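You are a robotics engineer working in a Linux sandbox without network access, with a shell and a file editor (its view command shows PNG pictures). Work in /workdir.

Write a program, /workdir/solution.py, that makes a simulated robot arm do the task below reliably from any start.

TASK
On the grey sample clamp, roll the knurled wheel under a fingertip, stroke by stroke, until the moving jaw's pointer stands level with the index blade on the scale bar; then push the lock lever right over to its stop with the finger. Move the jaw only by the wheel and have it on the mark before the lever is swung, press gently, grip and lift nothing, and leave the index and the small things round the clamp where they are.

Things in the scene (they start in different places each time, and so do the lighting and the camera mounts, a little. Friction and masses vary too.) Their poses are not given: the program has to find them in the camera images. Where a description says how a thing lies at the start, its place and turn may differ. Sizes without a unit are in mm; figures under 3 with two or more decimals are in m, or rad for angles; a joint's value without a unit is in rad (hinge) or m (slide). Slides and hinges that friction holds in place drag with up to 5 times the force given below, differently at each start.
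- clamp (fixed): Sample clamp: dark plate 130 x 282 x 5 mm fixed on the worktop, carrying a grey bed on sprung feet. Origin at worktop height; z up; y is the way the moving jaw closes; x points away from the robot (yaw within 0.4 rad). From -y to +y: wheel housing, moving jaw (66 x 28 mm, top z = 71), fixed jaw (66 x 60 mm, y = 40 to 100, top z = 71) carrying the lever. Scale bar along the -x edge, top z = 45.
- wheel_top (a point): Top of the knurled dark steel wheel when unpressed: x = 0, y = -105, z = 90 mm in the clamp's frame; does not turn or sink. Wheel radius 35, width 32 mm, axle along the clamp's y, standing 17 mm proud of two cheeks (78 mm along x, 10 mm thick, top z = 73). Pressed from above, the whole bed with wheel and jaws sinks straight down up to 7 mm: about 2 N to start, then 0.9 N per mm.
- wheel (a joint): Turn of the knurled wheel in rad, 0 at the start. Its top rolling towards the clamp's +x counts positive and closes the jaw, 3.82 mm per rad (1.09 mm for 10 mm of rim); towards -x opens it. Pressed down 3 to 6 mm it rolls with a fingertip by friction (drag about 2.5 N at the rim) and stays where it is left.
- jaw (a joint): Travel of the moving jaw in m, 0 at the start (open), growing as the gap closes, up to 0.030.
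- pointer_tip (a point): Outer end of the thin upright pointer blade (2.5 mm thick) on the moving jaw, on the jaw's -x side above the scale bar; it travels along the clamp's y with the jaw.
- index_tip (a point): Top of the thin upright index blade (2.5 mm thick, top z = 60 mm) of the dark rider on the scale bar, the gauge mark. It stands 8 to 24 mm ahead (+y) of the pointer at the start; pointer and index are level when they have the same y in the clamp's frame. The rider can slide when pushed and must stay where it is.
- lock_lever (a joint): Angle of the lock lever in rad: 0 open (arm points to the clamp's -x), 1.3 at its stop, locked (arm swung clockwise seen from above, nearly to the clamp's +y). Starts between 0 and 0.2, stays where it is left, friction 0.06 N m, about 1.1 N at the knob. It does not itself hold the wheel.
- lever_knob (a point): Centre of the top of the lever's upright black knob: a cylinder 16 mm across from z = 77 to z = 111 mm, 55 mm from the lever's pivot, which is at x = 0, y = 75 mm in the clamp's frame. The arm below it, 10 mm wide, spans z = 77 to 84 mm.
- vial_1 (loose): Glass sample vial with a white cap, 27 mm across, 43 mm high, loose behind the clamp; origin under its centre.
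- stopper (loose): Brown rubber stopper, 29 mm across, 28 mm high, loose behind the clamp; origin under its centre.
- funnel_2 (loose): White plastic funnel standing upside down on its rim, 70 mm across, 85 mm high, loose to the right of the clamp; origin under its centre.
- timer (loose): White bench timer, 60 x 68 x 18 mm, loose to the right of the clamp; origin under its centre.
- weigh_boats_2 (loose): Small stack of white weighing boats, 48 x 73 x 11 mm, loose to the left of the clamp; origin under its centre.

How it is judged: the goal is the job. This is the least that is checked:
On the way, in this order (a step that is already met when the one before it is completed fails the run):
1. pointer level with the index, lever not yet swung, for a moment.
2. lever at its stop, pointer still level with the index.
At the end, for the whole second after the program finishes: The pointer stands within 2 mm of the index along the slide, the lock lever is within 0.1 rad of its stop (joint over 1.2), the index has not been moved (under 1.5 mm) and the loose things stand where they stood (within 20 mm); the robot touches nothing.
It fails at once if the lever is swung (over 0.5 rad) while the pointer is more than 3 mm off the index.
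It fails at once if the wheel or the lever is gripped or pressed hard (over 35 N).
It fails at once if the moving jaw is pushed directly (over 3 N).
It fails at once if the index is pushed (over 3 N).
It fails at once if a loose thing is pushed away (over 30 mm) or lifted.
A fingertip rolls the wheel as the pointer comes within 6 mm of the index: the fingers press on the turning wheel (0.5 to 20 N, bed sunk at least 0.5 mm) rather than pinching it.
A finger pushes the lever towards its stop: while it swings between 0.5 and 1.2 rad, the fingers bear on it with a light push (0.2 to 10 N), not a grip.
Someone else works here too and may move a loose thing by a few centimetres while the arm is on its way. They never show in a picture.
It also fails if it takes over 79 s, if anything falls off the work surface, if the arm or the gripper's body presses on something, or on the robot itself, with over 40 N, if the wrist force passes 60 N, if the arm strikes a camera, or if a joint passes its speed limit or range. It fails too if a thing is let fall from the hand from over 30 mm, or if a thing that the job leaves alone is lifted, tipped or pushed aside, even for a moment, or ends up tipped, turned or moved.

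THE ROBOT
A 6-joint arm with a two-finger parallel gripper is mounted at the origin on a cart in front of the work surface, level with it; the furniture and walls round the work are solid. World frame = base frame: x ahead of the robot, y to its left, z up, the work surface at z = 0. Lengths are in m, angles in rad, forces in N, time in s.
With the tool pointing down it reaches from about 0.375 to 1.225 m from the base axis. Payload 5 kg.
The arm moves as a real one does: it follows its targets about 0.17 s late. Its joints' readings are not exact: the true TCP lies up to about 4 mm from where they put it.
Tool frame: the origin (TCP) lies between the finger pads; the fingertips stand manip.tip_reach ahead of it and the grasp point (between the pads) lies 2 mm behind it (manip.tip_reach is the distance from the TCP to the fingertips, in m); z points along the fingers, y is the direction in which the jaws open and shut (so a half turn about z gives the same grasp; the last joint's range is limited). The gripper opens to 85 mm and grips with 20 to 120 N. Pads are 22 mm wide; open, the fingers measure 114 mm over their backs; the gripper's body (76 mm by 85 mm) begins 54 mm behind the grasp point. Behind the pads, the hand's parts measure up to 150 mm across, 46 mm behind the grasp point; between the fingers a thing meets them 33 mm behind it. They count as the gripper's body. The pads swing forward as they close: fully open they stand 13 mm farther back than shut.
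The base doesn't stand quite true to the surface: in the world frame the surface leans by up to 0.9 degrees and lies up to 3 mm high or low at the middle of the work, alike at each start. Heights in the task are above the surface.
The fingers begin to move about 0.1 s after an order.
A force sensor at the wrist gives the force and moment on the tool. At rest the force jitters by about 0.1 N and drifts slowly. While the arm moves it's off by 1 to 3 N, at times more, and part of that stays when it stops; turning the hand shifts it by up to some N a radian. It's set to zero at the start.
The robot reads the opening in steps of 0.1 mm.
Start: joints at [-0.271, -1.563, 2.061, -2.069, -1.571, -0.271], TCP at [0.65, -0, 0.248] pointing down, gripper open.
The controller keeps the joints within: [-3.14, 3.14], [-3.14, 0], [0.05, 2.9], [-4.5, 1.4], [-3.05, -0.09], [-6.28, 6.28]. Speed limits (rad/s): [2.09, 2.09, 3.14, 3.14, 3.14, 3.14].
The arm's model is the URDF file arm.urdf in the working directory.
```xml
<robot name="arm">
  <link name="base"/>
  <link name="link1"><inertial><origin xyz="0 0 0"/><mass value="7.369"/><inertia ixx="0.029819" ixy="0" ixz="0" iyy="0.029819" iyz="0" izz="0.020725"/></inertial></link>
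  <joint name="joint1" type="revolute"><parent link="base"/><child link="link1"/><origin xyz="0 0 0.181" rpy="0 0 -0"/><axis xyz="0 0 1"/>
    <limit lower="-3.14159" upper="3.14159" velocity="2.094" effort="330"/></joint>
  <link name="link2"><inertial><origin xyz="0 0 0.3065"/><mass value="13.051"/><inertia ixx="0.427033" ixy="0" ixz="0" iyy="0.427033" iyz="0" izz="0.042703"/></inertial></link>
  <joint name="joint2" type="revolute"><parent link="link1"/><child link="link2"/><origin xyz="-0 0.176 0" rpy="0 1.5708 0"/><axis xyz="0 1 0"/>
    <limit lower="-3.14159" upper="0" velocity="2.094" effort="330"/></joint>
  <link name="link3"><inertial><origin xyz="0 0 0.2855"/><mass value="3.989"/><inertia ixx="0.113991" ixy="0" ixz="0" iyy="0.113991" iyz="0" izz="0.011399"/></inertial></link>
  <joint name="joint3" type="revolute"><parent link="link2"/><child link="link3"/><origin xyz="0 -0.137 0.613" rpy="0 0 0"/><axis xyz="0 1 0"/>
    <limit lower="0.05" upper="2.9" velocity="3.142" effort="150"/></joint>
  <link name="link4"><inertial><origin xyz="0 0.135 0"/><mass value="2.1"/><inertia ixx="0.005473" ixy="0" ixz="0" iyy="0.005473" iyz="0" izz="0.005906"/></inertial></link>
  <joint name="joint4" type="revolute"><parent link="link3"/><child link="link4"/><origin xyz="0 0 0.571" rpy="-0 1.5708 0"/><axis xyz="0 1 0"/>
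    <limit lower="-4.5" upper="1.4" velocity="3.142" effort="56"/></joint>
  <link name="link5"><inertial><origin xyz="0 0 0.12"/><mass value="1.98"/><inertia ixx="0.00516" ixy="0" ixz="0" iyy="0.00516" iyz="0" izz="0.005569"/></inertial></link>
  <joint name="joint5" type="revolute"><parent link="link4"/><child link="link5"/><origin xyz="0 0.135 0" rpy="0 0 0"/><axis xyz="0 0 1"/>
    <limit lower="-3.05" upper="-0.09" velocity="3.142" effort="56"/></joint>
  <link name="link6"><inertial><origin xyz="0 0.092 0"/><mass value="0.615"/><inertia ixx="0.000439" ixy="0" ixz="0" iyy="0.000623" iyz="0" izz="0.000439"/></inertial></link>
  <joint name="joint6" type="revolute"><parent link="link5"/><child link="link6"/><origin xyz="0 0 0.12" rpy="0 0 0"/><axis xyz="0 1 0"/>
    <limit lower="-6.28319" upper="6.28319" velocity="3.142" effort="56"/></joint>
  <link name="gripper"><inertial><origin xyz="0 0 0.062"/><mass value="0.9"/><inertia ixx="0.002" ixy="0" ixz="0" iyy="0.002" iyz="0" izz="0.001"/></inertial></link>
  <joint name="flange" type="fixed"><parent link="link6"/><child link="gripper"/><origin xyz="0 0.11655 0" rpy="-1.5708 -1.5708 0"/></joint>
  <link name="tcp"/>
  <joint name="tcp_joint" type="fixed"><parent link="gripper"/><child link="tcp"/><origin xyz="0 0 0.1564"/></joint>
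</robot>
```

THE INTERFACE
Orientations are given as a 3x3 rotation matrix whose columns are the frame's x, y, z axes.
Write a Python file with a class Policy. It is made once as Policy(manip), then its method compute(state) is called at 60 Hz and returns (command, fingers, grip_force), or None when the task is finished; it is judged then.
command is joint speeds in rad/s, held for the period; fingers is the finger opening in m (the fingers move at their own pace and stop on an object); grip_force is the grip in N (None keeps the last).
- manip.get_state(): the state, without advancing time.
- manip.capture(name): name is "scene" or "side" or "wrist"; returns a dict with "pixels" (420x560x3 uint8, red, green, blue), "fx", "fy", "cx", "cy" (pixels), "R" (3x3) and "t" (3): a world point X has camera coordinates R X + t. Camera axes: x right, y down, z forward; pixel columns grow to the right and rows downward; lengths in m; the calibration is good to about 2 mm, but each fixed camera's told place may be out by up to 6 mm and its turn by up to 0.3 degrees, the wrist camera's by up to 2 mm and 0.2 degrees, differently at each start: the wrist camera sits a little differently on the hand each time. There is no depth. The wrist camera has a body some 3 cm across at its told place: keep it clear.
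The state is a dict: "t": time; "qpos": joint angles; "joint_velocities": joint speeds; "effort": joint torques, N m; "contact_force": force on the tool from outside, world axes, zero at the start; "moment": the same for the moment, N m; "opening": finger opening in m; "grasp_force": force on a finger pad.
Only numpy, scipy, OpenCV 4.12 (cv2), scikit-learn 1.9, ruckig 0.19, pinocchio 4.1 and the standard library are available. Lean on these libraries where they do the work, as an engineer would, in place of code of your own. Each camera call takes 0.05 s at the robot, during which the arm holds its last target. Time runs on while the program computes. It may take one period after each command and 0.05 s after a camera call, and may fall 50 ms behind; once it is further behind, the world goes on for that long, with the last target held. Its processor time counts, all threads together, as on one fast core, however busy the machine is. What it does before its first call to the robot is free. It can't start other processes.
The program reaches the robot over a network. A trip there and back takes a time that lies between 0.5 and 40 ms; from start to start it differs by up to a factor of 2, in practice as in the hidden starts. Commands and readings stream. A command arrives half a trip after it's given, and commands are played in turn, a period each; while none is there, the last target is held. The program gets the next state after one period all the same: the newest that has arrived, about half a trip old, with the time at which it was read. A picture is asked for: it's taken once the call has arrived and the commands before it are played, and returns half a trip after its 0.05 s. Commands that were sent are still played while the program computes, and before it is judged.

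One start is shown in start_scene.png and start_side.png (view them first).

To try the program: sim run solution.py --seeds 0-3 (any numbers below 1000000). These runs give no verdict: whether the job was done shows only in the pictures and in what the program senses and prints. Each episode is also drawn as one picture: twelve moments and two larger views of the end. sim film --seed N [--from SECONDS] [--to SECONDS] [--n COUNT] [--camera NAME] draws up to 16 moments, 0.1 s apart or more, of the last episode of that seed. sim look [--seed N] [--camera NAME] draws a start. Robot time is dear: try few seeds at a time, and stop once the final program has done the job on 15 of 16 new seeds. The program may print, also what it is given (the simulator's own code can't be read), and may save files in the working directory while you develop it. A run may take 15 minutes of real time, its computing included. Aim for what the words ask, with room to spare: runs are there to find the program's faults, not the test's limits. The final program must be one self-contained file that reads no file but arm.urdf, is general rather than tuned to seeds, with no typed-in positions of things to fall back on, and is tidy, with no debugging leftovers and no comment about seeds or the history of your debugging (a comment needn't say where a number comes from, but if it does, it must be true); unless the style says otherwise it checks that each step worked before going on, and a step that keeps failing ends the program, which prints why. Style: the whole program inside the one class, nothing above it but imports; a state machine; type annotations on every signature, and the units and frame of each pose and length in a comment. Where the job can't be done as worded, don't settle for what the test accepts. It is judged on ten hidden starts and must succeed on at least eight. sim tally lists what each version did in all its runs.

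View /workdir/start_scene.png

View /workdir/start_side.png

```bash
cd /workdir; ls -la; sim --help; sim run --help; sim look --help; sim film --help; nproc; python3 --version
```

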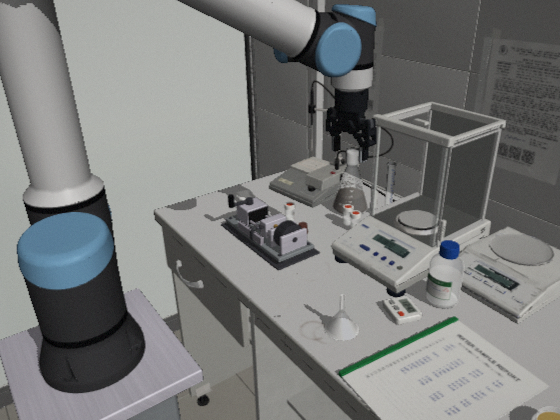

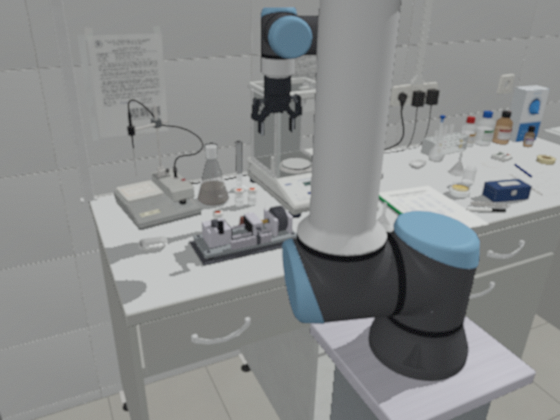

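```text
total 680
drwxr-xr-x  3 agent agent   4096 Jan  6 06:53 .
drwxr-xr-x 23 root  root    4096 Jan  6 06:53 ..
-rw-r--r--  1 agent agent   2861 Jan  1  1970 arm.urdf
drwxr-xr-x  2 agent agent   4096 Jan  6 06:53 pics
-rw-r--r--  1 agent agent 381557 Jan  1  1970 start_scene.png
-rw-r--r--  1 agent agent 293862 Jan  1  1970 start_side.png
usage: sim [-h] {run,look,film,tally} ...

positional arguments:
  {run,look,film,tally}

options:
  -h, --help            show this help message and exit
usage: sim run [-h] [--seeds SEEDS] [--film] program

positional arguments:
  program

options:
  -h, --help     show this help message and exit
  --seeds SEEDS
  --film
usage: sim look [-h] [--seed SEED] [--camera CAMERA]

options:
  -h, --help       show this help message and exit
  --seed SEED
  --camera CAMERA
usage: sim film [-h] [--seed SEED] [--from START] [--to STOP] [--n N]
                [--camera CAMERA]

options:
  -h, --help       show this help message and exit
  --seed SEED
  --from START
  --to STOP
  --n N
  --camera CAMERA
4
Python 3.13.15
```

```bash
cd /workdir; cat arm.urdf | head -5; ls pics; sim tally; for s in 0 1 2; do sim look --seed $s --camera wrist; done; sim look --seed 1; ls pics
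```

```text
<robot name="arm">
  <link name="base"/>
  <link name="link1"><inertial><origin xyz="0 0 0"/><mass value="7.369"/><inertia ixx="0.029819" ixy="0" ixz="0" iyy="0.029819" iyz="0" izz="0.020725"/></inertial></link>
  <joint name="joint1" type="revolute"><parent link="base"/><child link="link1"/><origin xyz="0 0 0.181" rpy="0 0 -0"/><axis xyz="0 0 1"/>
    <limit lower="-3.14159" upper="3.14159" velocity="2.094" effort="330"/></joint>
no runs yet
picture: /workdir/pics/look_1.png
picture: /workdir/pics/look_2.png
picture: /workdir/pics/look_3.png
picture: /workdir/pics/look_4.png
look_1.png
look_2.png
look_3.png
look_4.png
```

View /workdir/pics/look_1.png

View /workdir/pics/look_2.png

View /workdir/pics/look_3.png

View /workdir/pics/look_4.png

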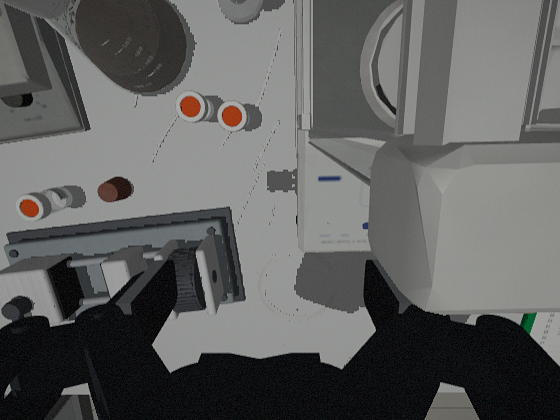

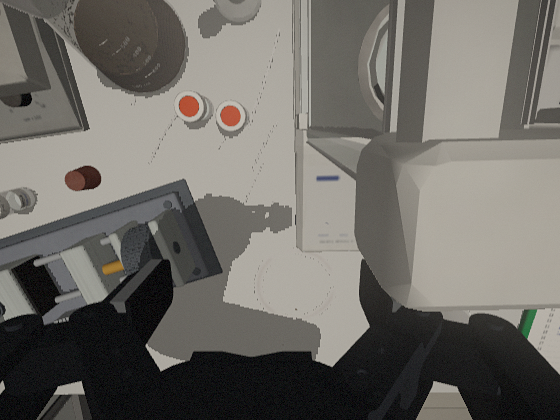

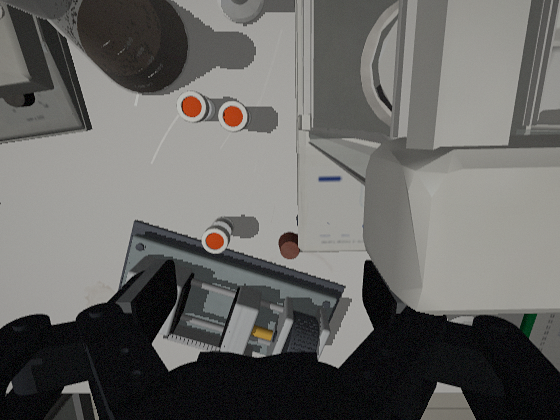

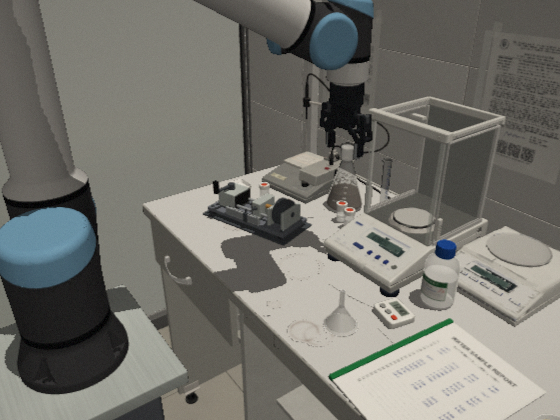

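```bash
mkdir -p /workdir/dev && cd /workdir && cat > dev/p0.py <<'E'
import numpy as np, pickle, pinocchio as pin
class Policy:
    def __init__(s, manip):
        s.m=manip
        print([a for a in dir(manip) if not a.startswith('_')], manip.tip_reach)
        mod=pin.buildModelFromUrdf('arm.urdf'); d=mod.createData()
        st=manip.get_state(); print(st)
        pin.framesForwardKinematics(mod,d,np.array(st['qpos'])); T=d.oMf[mod.getFrameId('tcp')].homogeneous
        np.set_printoptions(precision=4,suppress=True)
        print(T)
        for n in ['scene','side','wrist']:
            c=manip.capture(n); print(n,{k:v for k,v in c.items() if k!='pixels'})
            C=np.eye(4);C[:3,:3]=np.array(c['R']).T;C[:3,3]=-np.array(c['R']).T@c['t'];print(C)
        print(np.linalg.inv(T)@C)
    def compute(s,st): return None
E
sim run dev/p0.py --seeds 0
```

```text
seed 0: ran (1.47 s)
  peaks (forces smoothed over 0.04 s; joint_speed as a share of its limit): {'wrist_N': 0.04, 'joint_speed': 0.0}
  printed:
    ['PlanningError', 'capture', 'get_state', 'tip_reach'] 0.017
    {'t': 0.0, 'qpos': array([-0.27100675, -1.56330351,  2.06121269, -2.06879745, -1.57079907,
           -0.2710174 ]), 'joint_velocities': array([ 0.00025722, -0.00034832, -0.00062203, -0.00042367, -0.00087725,
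           -0.00020931]), 'effort': array([-4.18593349e-01, -4.14035512e+01, -4.16925744e+01, -4.14236117e+00,
           -2.20129863e-03,  3.05624385e-03]), 'contact_force': array([0., 0., 0.]), 'moment': array([-5.97932999e-05, -8.41310832e-04,  5.08917672e-04]), 'grasp_force': 0.0, 'opening': 0.085344}
    [[ 1.      0.      0.0001  0.65  ]
     [ 0.     -1.     -0.     -0.    ]
     [ 0.0001  0.     -1.      0.2483]
     [ 0.      0.      0.      1.    ]]
    scene {'fx': 497.5241832722871, 'fy': 497.5241832722871, 'cx': 281.117671713216, 'cy': 210.72076416885542, 'R': array([[ 0.8097, -0.5856, -0.0377],
           [-0.3016, -0.3602, -0.8828],
           [ 0.5034,  0.7262, -0.4683]]), 't': array([-0.3652,  0.2623,  0.9454])}
    [[ 0.8097 -0.3016  0.5034 -0.1011]
     [-0.5856 -0.3602  0.7262 -0.8058]
     [-0.0377 -0.8828 -0.4683  0.6605]
     [ 0.      0.      0.      1.    ]]
    side {'fx': 494.93875997504523, 'fy': 494.93875997504523, 'cx': 271.0475147917082, 'cy': 209.9140412215557, 'R': array([[-0.4354, -0.9   , -0.0192],
           [-0.4002,  0.2126, -0.8914],
           [ 0.8064, -0.3805, -0.4527]]), 't': array([0.2903, 0.2706, 0.9858])}
    [[-0.4354 -0.4002  0.8064 -0.5602]
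     [-0.9     0.2126 -0.3805  0.5788]
     [-0.0192 -0.8914 -0.4527  0.6931]
     [ 0.      0.      0.      1.    ]]
    wrist {'fx': 313.8983859650321, 'fy': 313.8983859650321, 'cx': 284.4941421747944, 'cy': 207.942251531031, 'R': array([[-0.0006, -1.    ,  0.    ],
           [-0.9637,  0.0006,  0.2668],
           [-0.2668,  0.0001, -0.9637]]), 't': array([-0.0075,  0.5899,  0.5524])}
    [[-0.0006 -0.9637 -0.2668  0.7159]
     [-1.      0.0006  0.0001 -0.008 ]
     [ 0.      0.2668 -0.9637  0.375 ]
     [ 0.      0.      0.      1.    ]]
    [[-0.0006 -0.9637 -0.2669  0.0659]
     [ 1.     -0.0006 -0.0002  0.008 ]
     [ 0.     -0.2669  0.9637 -0.1267]
     [ 0.      0.      0.      1.    ]]
1 run
```

```bash
cd /workdir && mkdir -p dev/data && cat > dev/base.py <<'E'
import numpy as np, pickle, pinocchio as pin, time, os, cv2
np.set_printoptions(precision=4,suppress=True,linewidth=200)
class Base:
    DT=1/60
    def __init__(s, manip):
        s.m=manip
        s.mod=pin.buildModelFromUrdf('arm.urdf'); s.d=s.mod.createData(); s.fid=s.mod.getFrameId('tcp')
        s.st=manip.get_state(); s.q=np.array(s.st['qpos']); s.f=0.0; s.g=s.run(); s.shots=[]; s.log=[]
    def fk(s,q):
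        pin.framesForwardKinematics(s.mod,s.d,q); return s.d.oMf[s.fid].copy()
    def ik(s,T,q):
        q=q.copy()
        for i in range(6):
            e=pin.log6(s.fk(q).actInv(T)).vector
            if np.linalg.norm(e)<1e-7: break
            q+=np.linalg.solve(pin.computeFrameJacobian(s.mod,s.d,q,s.fid),e)
        return q
    def down(s,p,yaw=0,tilt=0):
        return pin.SE3(pin.rpy.rpyToMatrix(0,0,yaw)@pin.rpy.rpyToMatrix(0,tilt,0)@np.diag([1.,-1,-1]),np.array(p,float))
    def move(s,T,dur):
        A=s.fk(s.q); w=pin.log3(A.rotation.T@T.rotation); n=int(dur*60)
        for i in range(1,n+1):
            u=i/n; u=u**3*(10-15*u+6*u*u)
            yield s.ik(pin.SE3(A.rotation@pin.exp3(w*u),A.translation+u*(T.translation-A.translation)),s.q)
    def wait(s,t):
        for i in range(int(t*60)): yield s.q
    def shot(s,n='wrist'):
        c=s.m.capture(n); c['name']=n; c['q']=np.array(s.st['qpos']); c['T']=s.fk(c['q']).homogeneous; s.shots.append(c); return c
    def compute(s,st):
        s.st=st
        s.log.append(np.r_[st['t'],s.fk(s.q).translation,s.fk(np.array(st['qpos'])).translation,st['contact_force'],st['moment']])
        q=next(s.g,None)
        if q is None:
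            k=len([f for f in os.listdir('dev/data') if f.startswith(s.TAG)])
            pickle.dump((s.shots,np.array(s.log)),open(f'dev/data/{s.TAG}_{k}.pkl','wb')); print('saved',s.TAG,k)
            return None
        v=(q-s.q)/s.DT; s.q=q.copy()
        return v,s.f,20.
E
cat dev/base.py > dev/p1.py; cat >> dev/p1.py <<'E'
class Policy(Base):
    TAG='a'
    def run(s):
        s.shot('scene'); s.shot('side')
        yield from s.move(s.down([0.50,0.15,0.30]),1.3); yield from s.wait(.5); s.shot()
        yield from s.move(s.down([0.45,0.17,0.19]),1.0); yield from s.wait(.5); s.shot()
E
sim run dev/p1.py --seeds 0-2
cat > dev/show.py <<'E'
import sys,pickle,cv2,numpy as np
# show.py out scale cols file:idx ...
out=sys.argv[1]; sc=float(sys.argv[2]); cols=int(sys.argv[3]); ims=[]
for a in sys.argv[4:]:
    f,i=a.split(':'); sh=pickle.load(open(f'/workdir/dev/data/{f}.pkl','rb'))[0]
    ims.append(cv2.resize(sh[int(i)]['pixels'][:,:,::-1],None,fx=sc,fy=sc,interpolation=cv2.INTER_CUBIC))
while len(ims)%cols: ims.append(ims[0]*0)
cv2.imwrite(out,np.vstack([np.hstack(ims[i:i+cols]) for i in range(0,len(ims),cols)]))
E
python3 dev/show.py dev/v.png 1.3 2 a_0:2 a_0:3 a_1:2 a_1:3 a_2:2 a_2:3
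```

View /workdir/dev/v.png

```text
seed 0: ran (4.83 s)
  peaks (forces smoothed over 0.04 s; joint_speed as a share of its limit): {'wrist_N': 1.03, 'joint_speed': 0.19}
  printed:
    saved a 0
seed 1: ran (4.82 s)
  peaks (forces smoothed over 0.04 s; joint_speed as a share of its limit): {'wrist_N': 1.03, 'joint_speed': 0.19}
  printed:
    saved a 1
seed 2: ran (4.83 s)
  peaks (forces smoothed over 0.04 s; joint_speed as a share of its limit): {'wrist_N': 1.03, 'joint_speed': 0.19}
  printed:
    saved a 2
seed 0 drawn, picture: /workdir/pics/film_4_0.png
seed 1 drawn, picture: /workdir/pics/film_4_1.png
seed 2 drawn, picture: /workdir/pics/film_4_2.png
3 run
```

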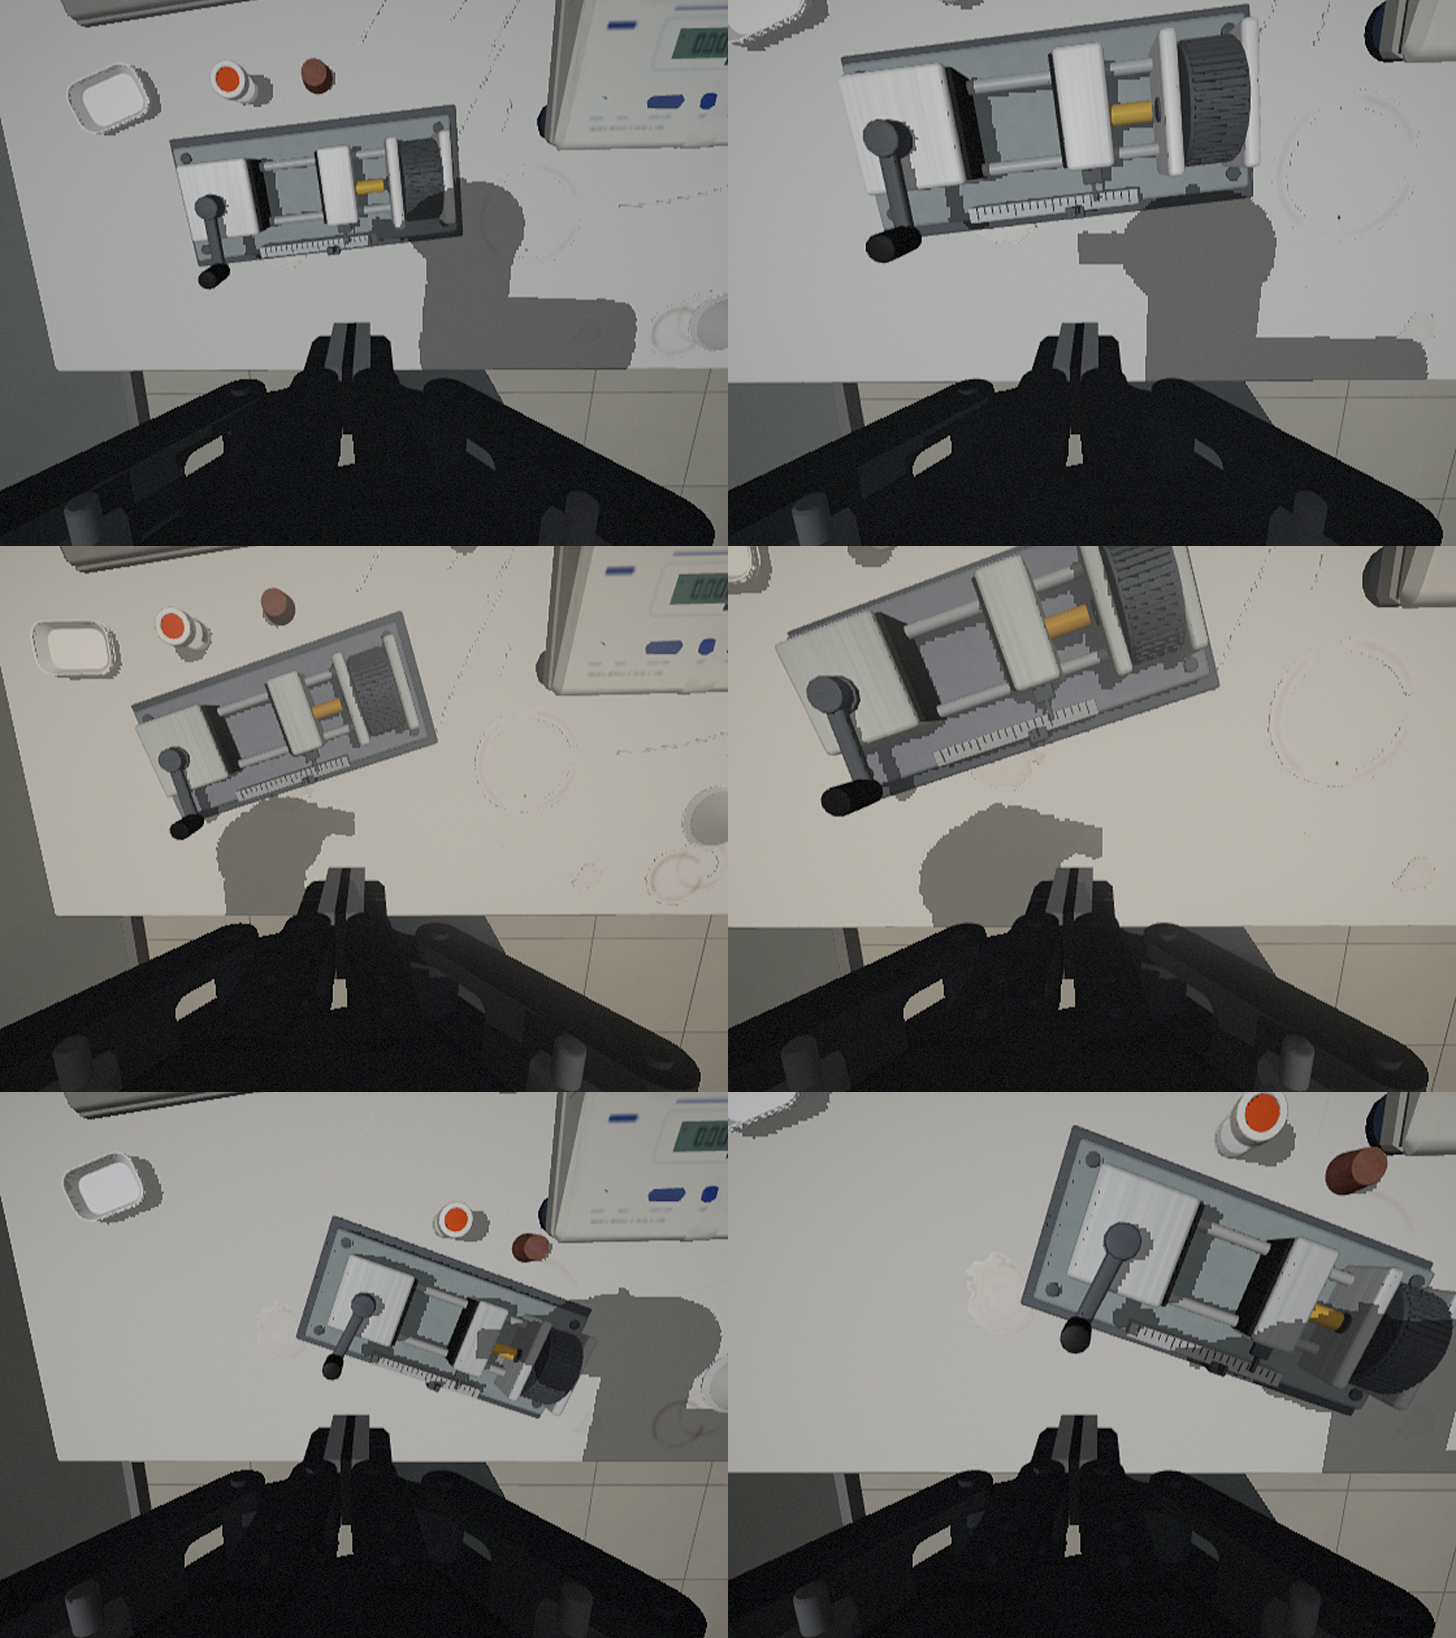

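```bash
cd /workdir && python3 - <<'E'
import pickle,cv2,numpy as np
ims=[]
for f,(x,y) in [('a_0',(275,150)),('a_1',(240,135)),('a_2',(385,205))]:
    im=pickle.load(open(f'dev/data/{f}.pkl','rb'))[0][3]['pixels'][:,:,::-1]
    c=im[y-35:y+25,x-80:x+70]; c=(255*(c/255.)**.7).astype(np.uint8)
    ims.append(cv2.resize(c,None,fx=8,fy=8,interpolation=cv2.INTER_CUBIC))
cv2.imwrite('dev/v.png',np.vstack(ims))
E
```

View /workdir/dev/v.png

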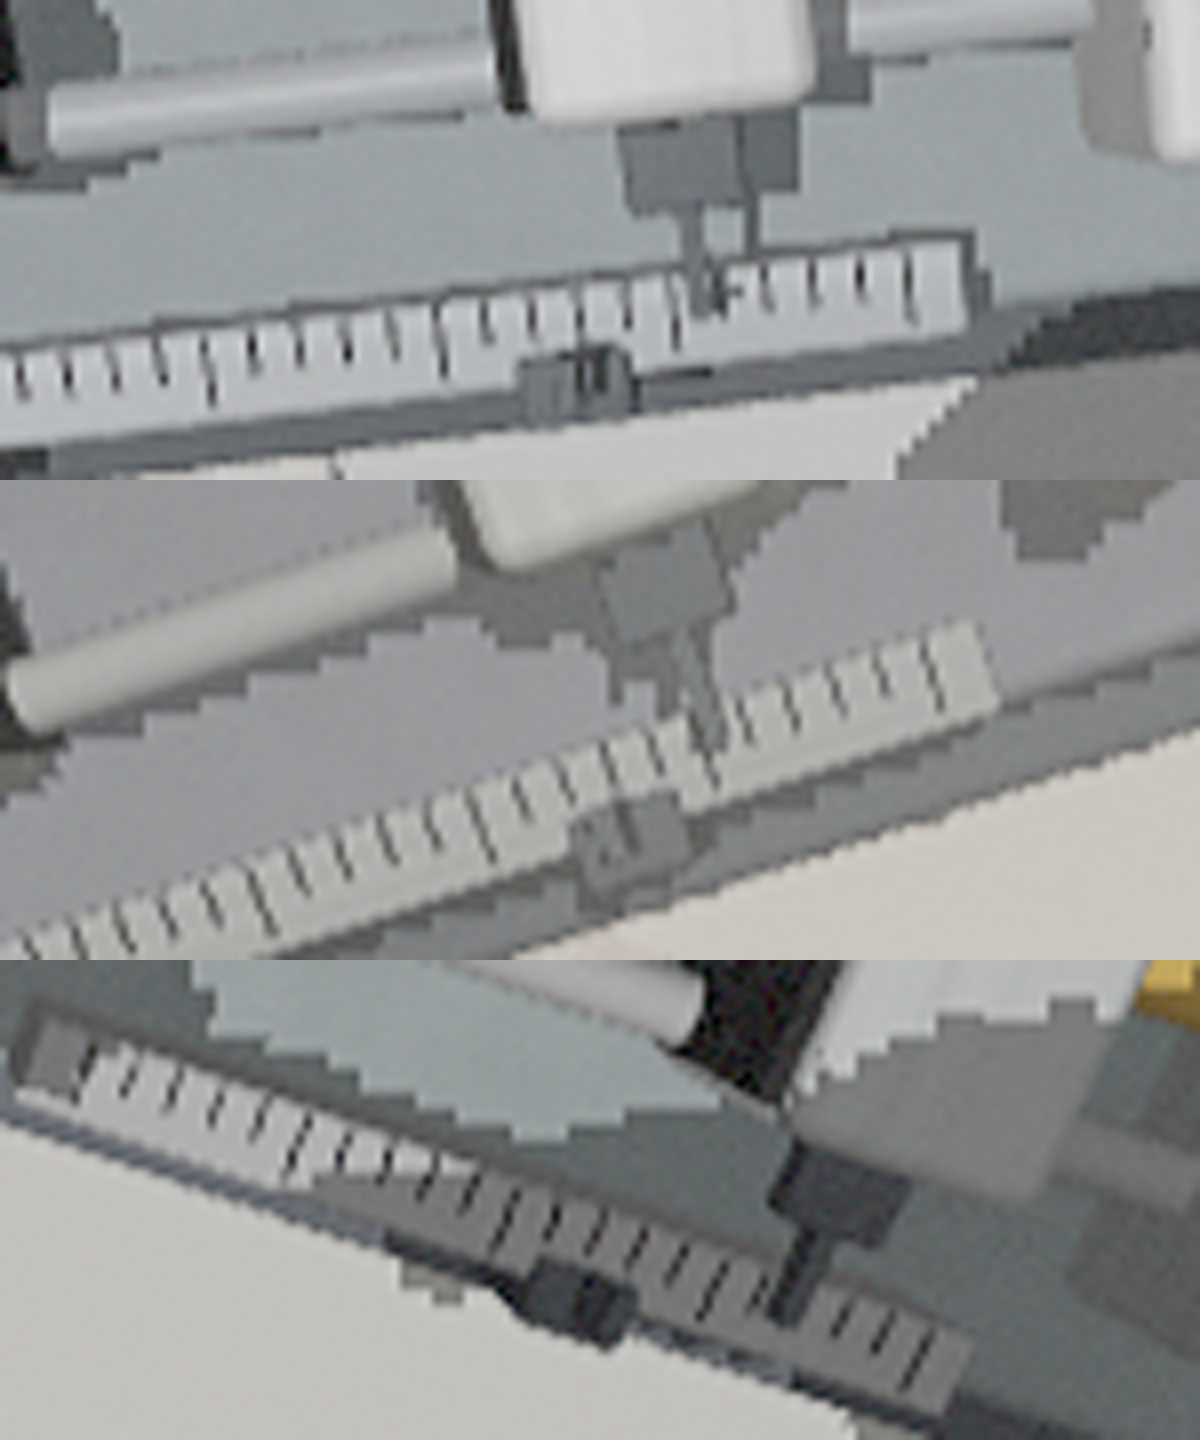

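```bash
cd /workdir && cat > dev/geo.py <<'E'
import pickle,cv2,numpy as np
np.set_printoptions(precision=4,suppress=True,linewidth=200)
def load(f): return pickle.load(open(f'/workdir/dev/data/{f}.pkl','rb'))
def proj(c,X):
    Y=X@np.array(c['R']).T+c['t']; return np.stack([c['fx']*Y[...,0]/Y[...,2]+c['cx'],c['fy']*Y[...,1]/Y[...,2]+c['cy']],-1)
def back(c,u,v,z):
    R=np.array(c['R']); o=-R.T@c['t']; d=R.T@np.array([(u-c['cx'])/c['fx'],(v-c['cy'])/c['fy'],1]); return o+d*(z-o[2])/d[2]
def W(p,X):
    c,s=np.cos(p[3]),np.sin(p[3]); return X@np.array([[c,-s,0],[s,c,0],[0,0,1]]).T+p[:3]
def rect(c,p,z,xr,yr,res,grid=10):
    x=np.arange(xr[1],xr[0],-res); y=np.arange(yr[1],yr[0],-res)
    X=np.stack(np.broadcast_arrays(x[:,None],y[None],z),-1)/1000
    uv=proj(c,W(p,X)).astype(np.float32)
    im=cv2.remap(c['pixels'][:,:,::-1].copy(),uv[...,0],uv[...,1],cv2.INTER_CUBIC)
    im=(255*(im/255.)**.75).astype(np.uint8)
    if grid:
      for g in range(-200,200,grid):
        if xr[0]<g<xr[1]:
            r=int(round((xr[1]-g)/res)); cv2.putText(im,str(g),(0,r),0,.4,(0,0,255))
            for h in range(-200,200,grid):
                if yr[0]<h<yr[1]: cv2.circle(im,(int(round((yr[1]-h)/res)),r),1,(0,0,255),-1)
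        if yr[0]<g<yr[1] and (g%20==0 or res<.15): cv2.putText(im,str(g),(int((yr[1]-g)/res)-8,10),0,.4,(0,0,255))
    return im
E
python3 - <<'E'
import sys; sys.path.insert(0,'dev')
from geo import *
c=load('a_2')[0][2]
P=np.array([back(c,u/1.3,(v-1092)/1.3,.005) for u,v in [(333,1216),(296,1337),(540,1417),(591,1308)]]); print(P)
ctr=P.mean(0); d=(P[0]+P[1]-P[2]-P[3]); yaw=np.arctan2(d[1],d[0])-np.pi/2
print(np.linalg.norm(P[0]-P[1]),np.linalg.norm(P[2]-P[1]),ctr,yaw)
p=np.r_[ctr[:2],0,yaw]
c3=load('a_2')[0][3]
cv2.imwrite('dev/v.png',np.vstack([rect(c,p,71,(-80,80),(-160,160),.25),rect(c3,p,71,(-80,80),(-160,160),.25)]))
E
```

View /workdir/dev/v.png

```text
[[ 0.5972  0.1779  0.005 ]
 [ 0.4769  0.2199  0.005 ]
 [ 0.3858 -0.0473  0.005 ]
 [ 0.5073 -0.0866  0.005 ]]
0.12747703035956567 0.2823396547874607 [0.4918 0.066  0.005 ] -0.32804922147129867
```

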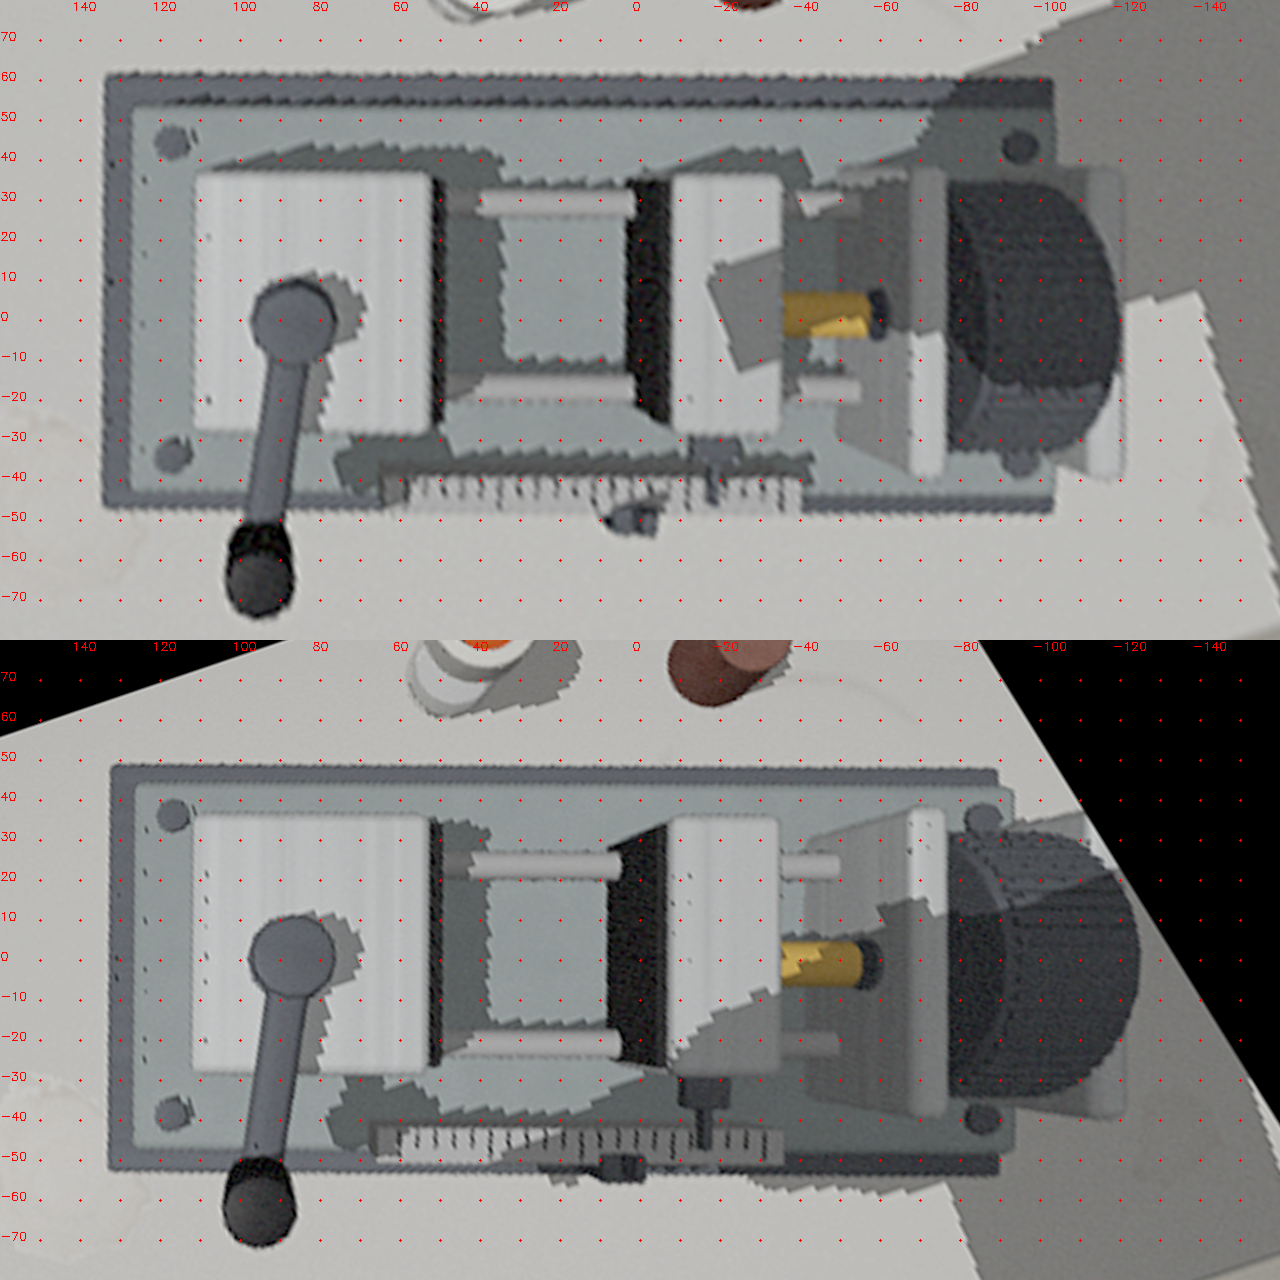

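```bash
cd /workdir && cat > dev/loc.py <<'E'
import cv2,numpy as np
from scipy.optimize import least_squares
from scipy.ndimage import map_coordinates
def proj(c,X):
    Y=X@np.array(c['R']).T+c['t']; return np.stack([c['fx']*Y[...,0]/Y[...,2]+c['cx'],c['fy']*Y[...,1]/Y[...,2]+c['cy']],-1)
def W(p,X):
    c,s=np.cos(p[3]),np.sin(p[3]); return X@np.array([[c,-s,0],[s,c,0],[0,0,1]]).T+p[:3]
# x0,x1,y0,y1,z,sign(+1 bright inside)
FACES=np.array([[-65,65,-153,129,5,-1000],[-28,38,40,100,71,1000],[-39,39,-89,-79,73,1000]])/1000
def logim(c): return np.log(cv2.cvtColor(c['pixels'],cv2.COLOR_RGB2GRAY).astype(np.float32)+10)
def coarse(c,ctr,half=.36,res=.002,FACES=FACES):
    L=cv2.GaussianBlur(logim(c),(0,0),.8); g=np.arange(-half,half,res); best=(-1e9,None); n=int(.16/res)
    for yaw in np.arange(-.5,.501,.025):
        tot=0
        for x0,x1,y0,y1,z,sg in FACES:
            X=np.stack(np.broadcast_arrays(g[:,None],g[None],z),-1)
            uv=proj(c,W(np.r_[ctr,0,yaw],X)).astype(np.float32)
            I=cv2.remap(L,uv[...,0],uv[...,1],cv2.INTER_LINEAR,borderMode=cv2.BORDER_REPLICATE)
            gx=np.clip(cv2.Sobel(I,cv2.CV_32F,0,1)/4,-.3,.3); gy=np.clip(cv2.Sobel(I,cv2.CV_32F,1,0)/4,-.3,.3)
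            i0,i1,j0,j1=[int(round(v/res)) for v in (x0,x1,y0,y1)]
            Kx=np.zeros((2*n+1,2*n+1),np.float32); Ky=Kx.copy()
            Kx[n+i0,n+j0:n+j1]=sg; Kx[n+i1,n+j0:n+j1]=-sg; Ky[n+i0:n+i1,n+j0]=sg; Ky[n+i0:n+i1,n+j1]=-sg
            tot=tot+cv2.filter2D(gx,-1,Kx,borderType=cv2.BORDER_CONSTANT)+cv2.filter2D(gy,-1,Ky,borderType=cv2.BORDER_CONSTANT)
        i,j=np.unravel_index(tot.argmax(),tot.shape)
        if tot[i,j]>best[0]: best=(tot[i,j],np.r_[W(np.r_[ctr,0,yaw],np.array([g[i],g[j],0])),yaw])
    return best
def samples(FACES):
    P=[];N=[];E=[]
    for k,(x0,x1,y0,y1,z,sg) in enumerate(FACES):
        for e,(x,s) in enumerate(((x0,sg),(x1,-sg))):
            for y in np.arange(y0+.004,y1-.003,.003): P.append((x,y,z));N.append((s,0,0));E.append(4*k+e)
        for e,(y,s) in enumerate(((y0,sg),(y1,-sg))):
            for x in np.arange(x0+.004,x1-.003,.003): P.append((x,y,z));N.append((0,s,0));E.append(4*k+2+e)
    return np.array(P),np.array(N),np.array(E)
def refine(cs,p,FACES=FACES,verbose=False):
    P,N,E=samples(FACES); Ls=[logim(c) for c in cs]
    for reach in (.005,.003,.002):
        obs=[]
        for c,L in zip(cs,Ls):
            d=np.linspace(-reach,reach,41); uv=proj(c,W(p,P[:,None]+d[None,:,None]*N[:,None]))
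            prof=map_coordinates(L,[uv[...,1],uv[...,0]],order=1,cval=np.nan)
            h=.0007
            uva=proj(c,W(p,P[:,None]+(d+h)[None,:,None]*N[:,None])); uvb=proj(c,W(p,P[:,None]+(d-h)[None,:,None]*N[:,None]))
            g=map_coordinates(L,[uva[...,1],uva[...,0]],order=1,cval=np.nan)-map_coordinates(L,[uvb[...,1],uvb[...,0]],order=1,cval=np.nan)
            ok=np.isfinite(g).all(1); g=np.nan_to_num(g); k=g.argmax(1); ok&=(g.max(1)>.12)&(k>0)&(k<40)
            R=np.array(c['R']); o=-R.T@c['t']
            obs.append((o,W(p,P+d[k,None]*N)[ok],P[ok],N[ok],E[ok]))
        def res(p):
            r=[]
            for o,X,P_,N_,_ in obs:
                Y=o+(X-o)*((P_[:,2]+p[2]-o[2])/(X[:,2]-o[2]))[:,None]
                r.append(((W(np.r_[0,0,0,-p[3]],Y-p[:3])-P_)*N_).sum(1))
            return np.concatenate(r)*1000
        p=least_squares(res,p,loss='cauchy',f_scale=.5,x_scale=[.001,.001,.001,.01]).x
    r=res(p); e=np.concatenate([o[4] for o in obs]); n=np.concatenate([o[3] for o in obs]).sum(1)
    if verbose: print(' '.join(f'{k}:{np.median((r*n)[e==k]):.1f}({(e==k).sum()})' for k in np.unique(e)))
    return p,(abs(r)<1).sum()/len(P)/len(cs)
E
python3 - <<'E'
import sys,time; sys.path.insert(0,'dev')
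from geo import *
import loc
ims=[]
for f in ['a_0','a_1','a_2']:
    sh=load(f)[0]
    for i in (0,1,2):
        t=time.process_time(); s,p=loc.coarse(sh[i],np.array([.55,.15])); print(i,s,p,time.process_time()-t)
    for v in ([2],[3],[2,3]):
        p2,q=loc.refine([sh[i] for i in v],p,verbose=True); print(p2,q)
    ims.append(rect(sh[3],p2,45,(-75,-20),(-70,70),.1,5))
cv2.imwrite('dev/v.png',np.vstack(ims))
E
```

View /workdir/dev/v.png

```text
0 83.8485 [0.542  0.2095 0.     0.1   ] 2.349518597
1 74.18376 [0.5215 0.2135 0.     0.1   ] 2.3991040779999997
2 130.2066 [0.5333 0.2023 0.     0.125 ] 2.1897500269999997
0:-0.3(82) 1:0.2(92) 2:0.1(41) 3:2.0(2) 4:0.2(12) 5:-0.6(17) 6:-0.1(20) 7:-0.2(20) 8:0.0(1) 9:0.7(1) 10:0.3(24) 11:-0.4(24)
[ 0.5335  0.2038 -0.0026  0.1168] 0.8214285714285714
0:-0.1(92) 1:0.2(90) 2:0.7(18) 3:0.1(7) 4:0.2(12) 5:-0.5(18) 6:-0.4(20) 8:1.3(1) 9:0.3(1) 10:0.5(24) 11:-0.3(23)
[ 0.5339  0.2038 -0.0016  0.1164] 0.7423469387755102
0:-0.1(172) 1:0.2(182) 2:0.4(60) 3:1.5(15) 4:0.3(26) 5:-0.5(36) 6:-0.3(40) 7:-0.4(20) 8:0.7(2) 9:0.5(2) 10:0.3(48) 11:-0.4(46)
[ 0.5337  0.2038 -0.0019  0.1168] 0.7678571428571429
0 77.159485 [0.5475 0.2393 0.     0.3   ] 1.704837189000001
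1 72.68734 [0.5424 0.2356 0.     0.3   ] 1.7164541579999995
2 139.77107 [0.5421 0.236  0.     0.325 ] 1.8203049450000002
0:-0.2(90) 1:0.2(92) 2:0.2(41) 3:0.2(10) 4:0.2(14) 5:-0.5(18) 6:-0.3(20) 7:-0.9(3) 8:1.4(1) 9:0.3(1) 10:0.6(21) 11:-0.5(24)
[ 0.5425  0.2377 -0.0024  0.3126] 0.8086734693877551
0:-0.1(92) 1:0.2(54) 2:0.2(31) 3:1.1(4) 4:-0.1(14) 5:0.2(17) 6:-0.4(20) 7:-0.2(10) 8:1.4(1) 10:0.6(20) 11:-0.3(22)
[ 0.5429  0.2379 -0.002   0.3092] 0.6964285714285714
0:-0.1(181) 1:0.2(146) 2:0.2(72) 3:-0.0(11) 4:0.1(28) 5:-0.4(35) 6:-0.4(40) 7:-0.1(8) 8:1.4(2) 9:0.2(1) 10:0.6(41) 11:-0.5(46)
[ 0.5427  0.2378 -0.002   0.3107] 0.7257653061224489
0 108.72379 [ 0.4967  0.0857  0.     -0.325 ] 2.156476658999999
1 52.07901 [ 0.5064  0.0902  0.     -0.3   ] 2.115363675000001
2 142.5429 [ 0.496   0.0774  0.     -0.325 ] 2.138332792
0:0.3(57) 1:-0.1(92) 2:-0.8(16) 3:0.7(41) 4:0.3(13) 5:-0.5(18) 6:-0.2(20) 7:-0.7(20) 8:1.4(1) 9:0.5(1) 10:0.3(24) 11:-0.5(24)
[ 0.495   0.0776 -0.0018 -0.333 ] 0.7602040816326531
0:0.2(86) 1:-0.1(92) 2:-0.2(25) 3:0.4(41) 4:0.6(14) 5:-1.3(18) 6:-0.2(20) 7:-1.2(20) 8:1.5(1) 9:-0.2(1) 10:0.2(24) 11:-0.4(24)
[ 0.4952  0.0784 -0.0008 -0.3324] 0.7857142857142857
0:0.1(141) 1:0.0(184) 2:-0.5(41) 3:0.8(82) 4:0.4(27) 5:-0.9(36) 6:-0.1(40) 7:-0.7(40) 8:1.3(1) 9:0.2(2) 10:0.2(48) 11:-0.5(48)
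[ 0.495   0.0779 -0.0014 -0.3323] 0.7665816326530612
```

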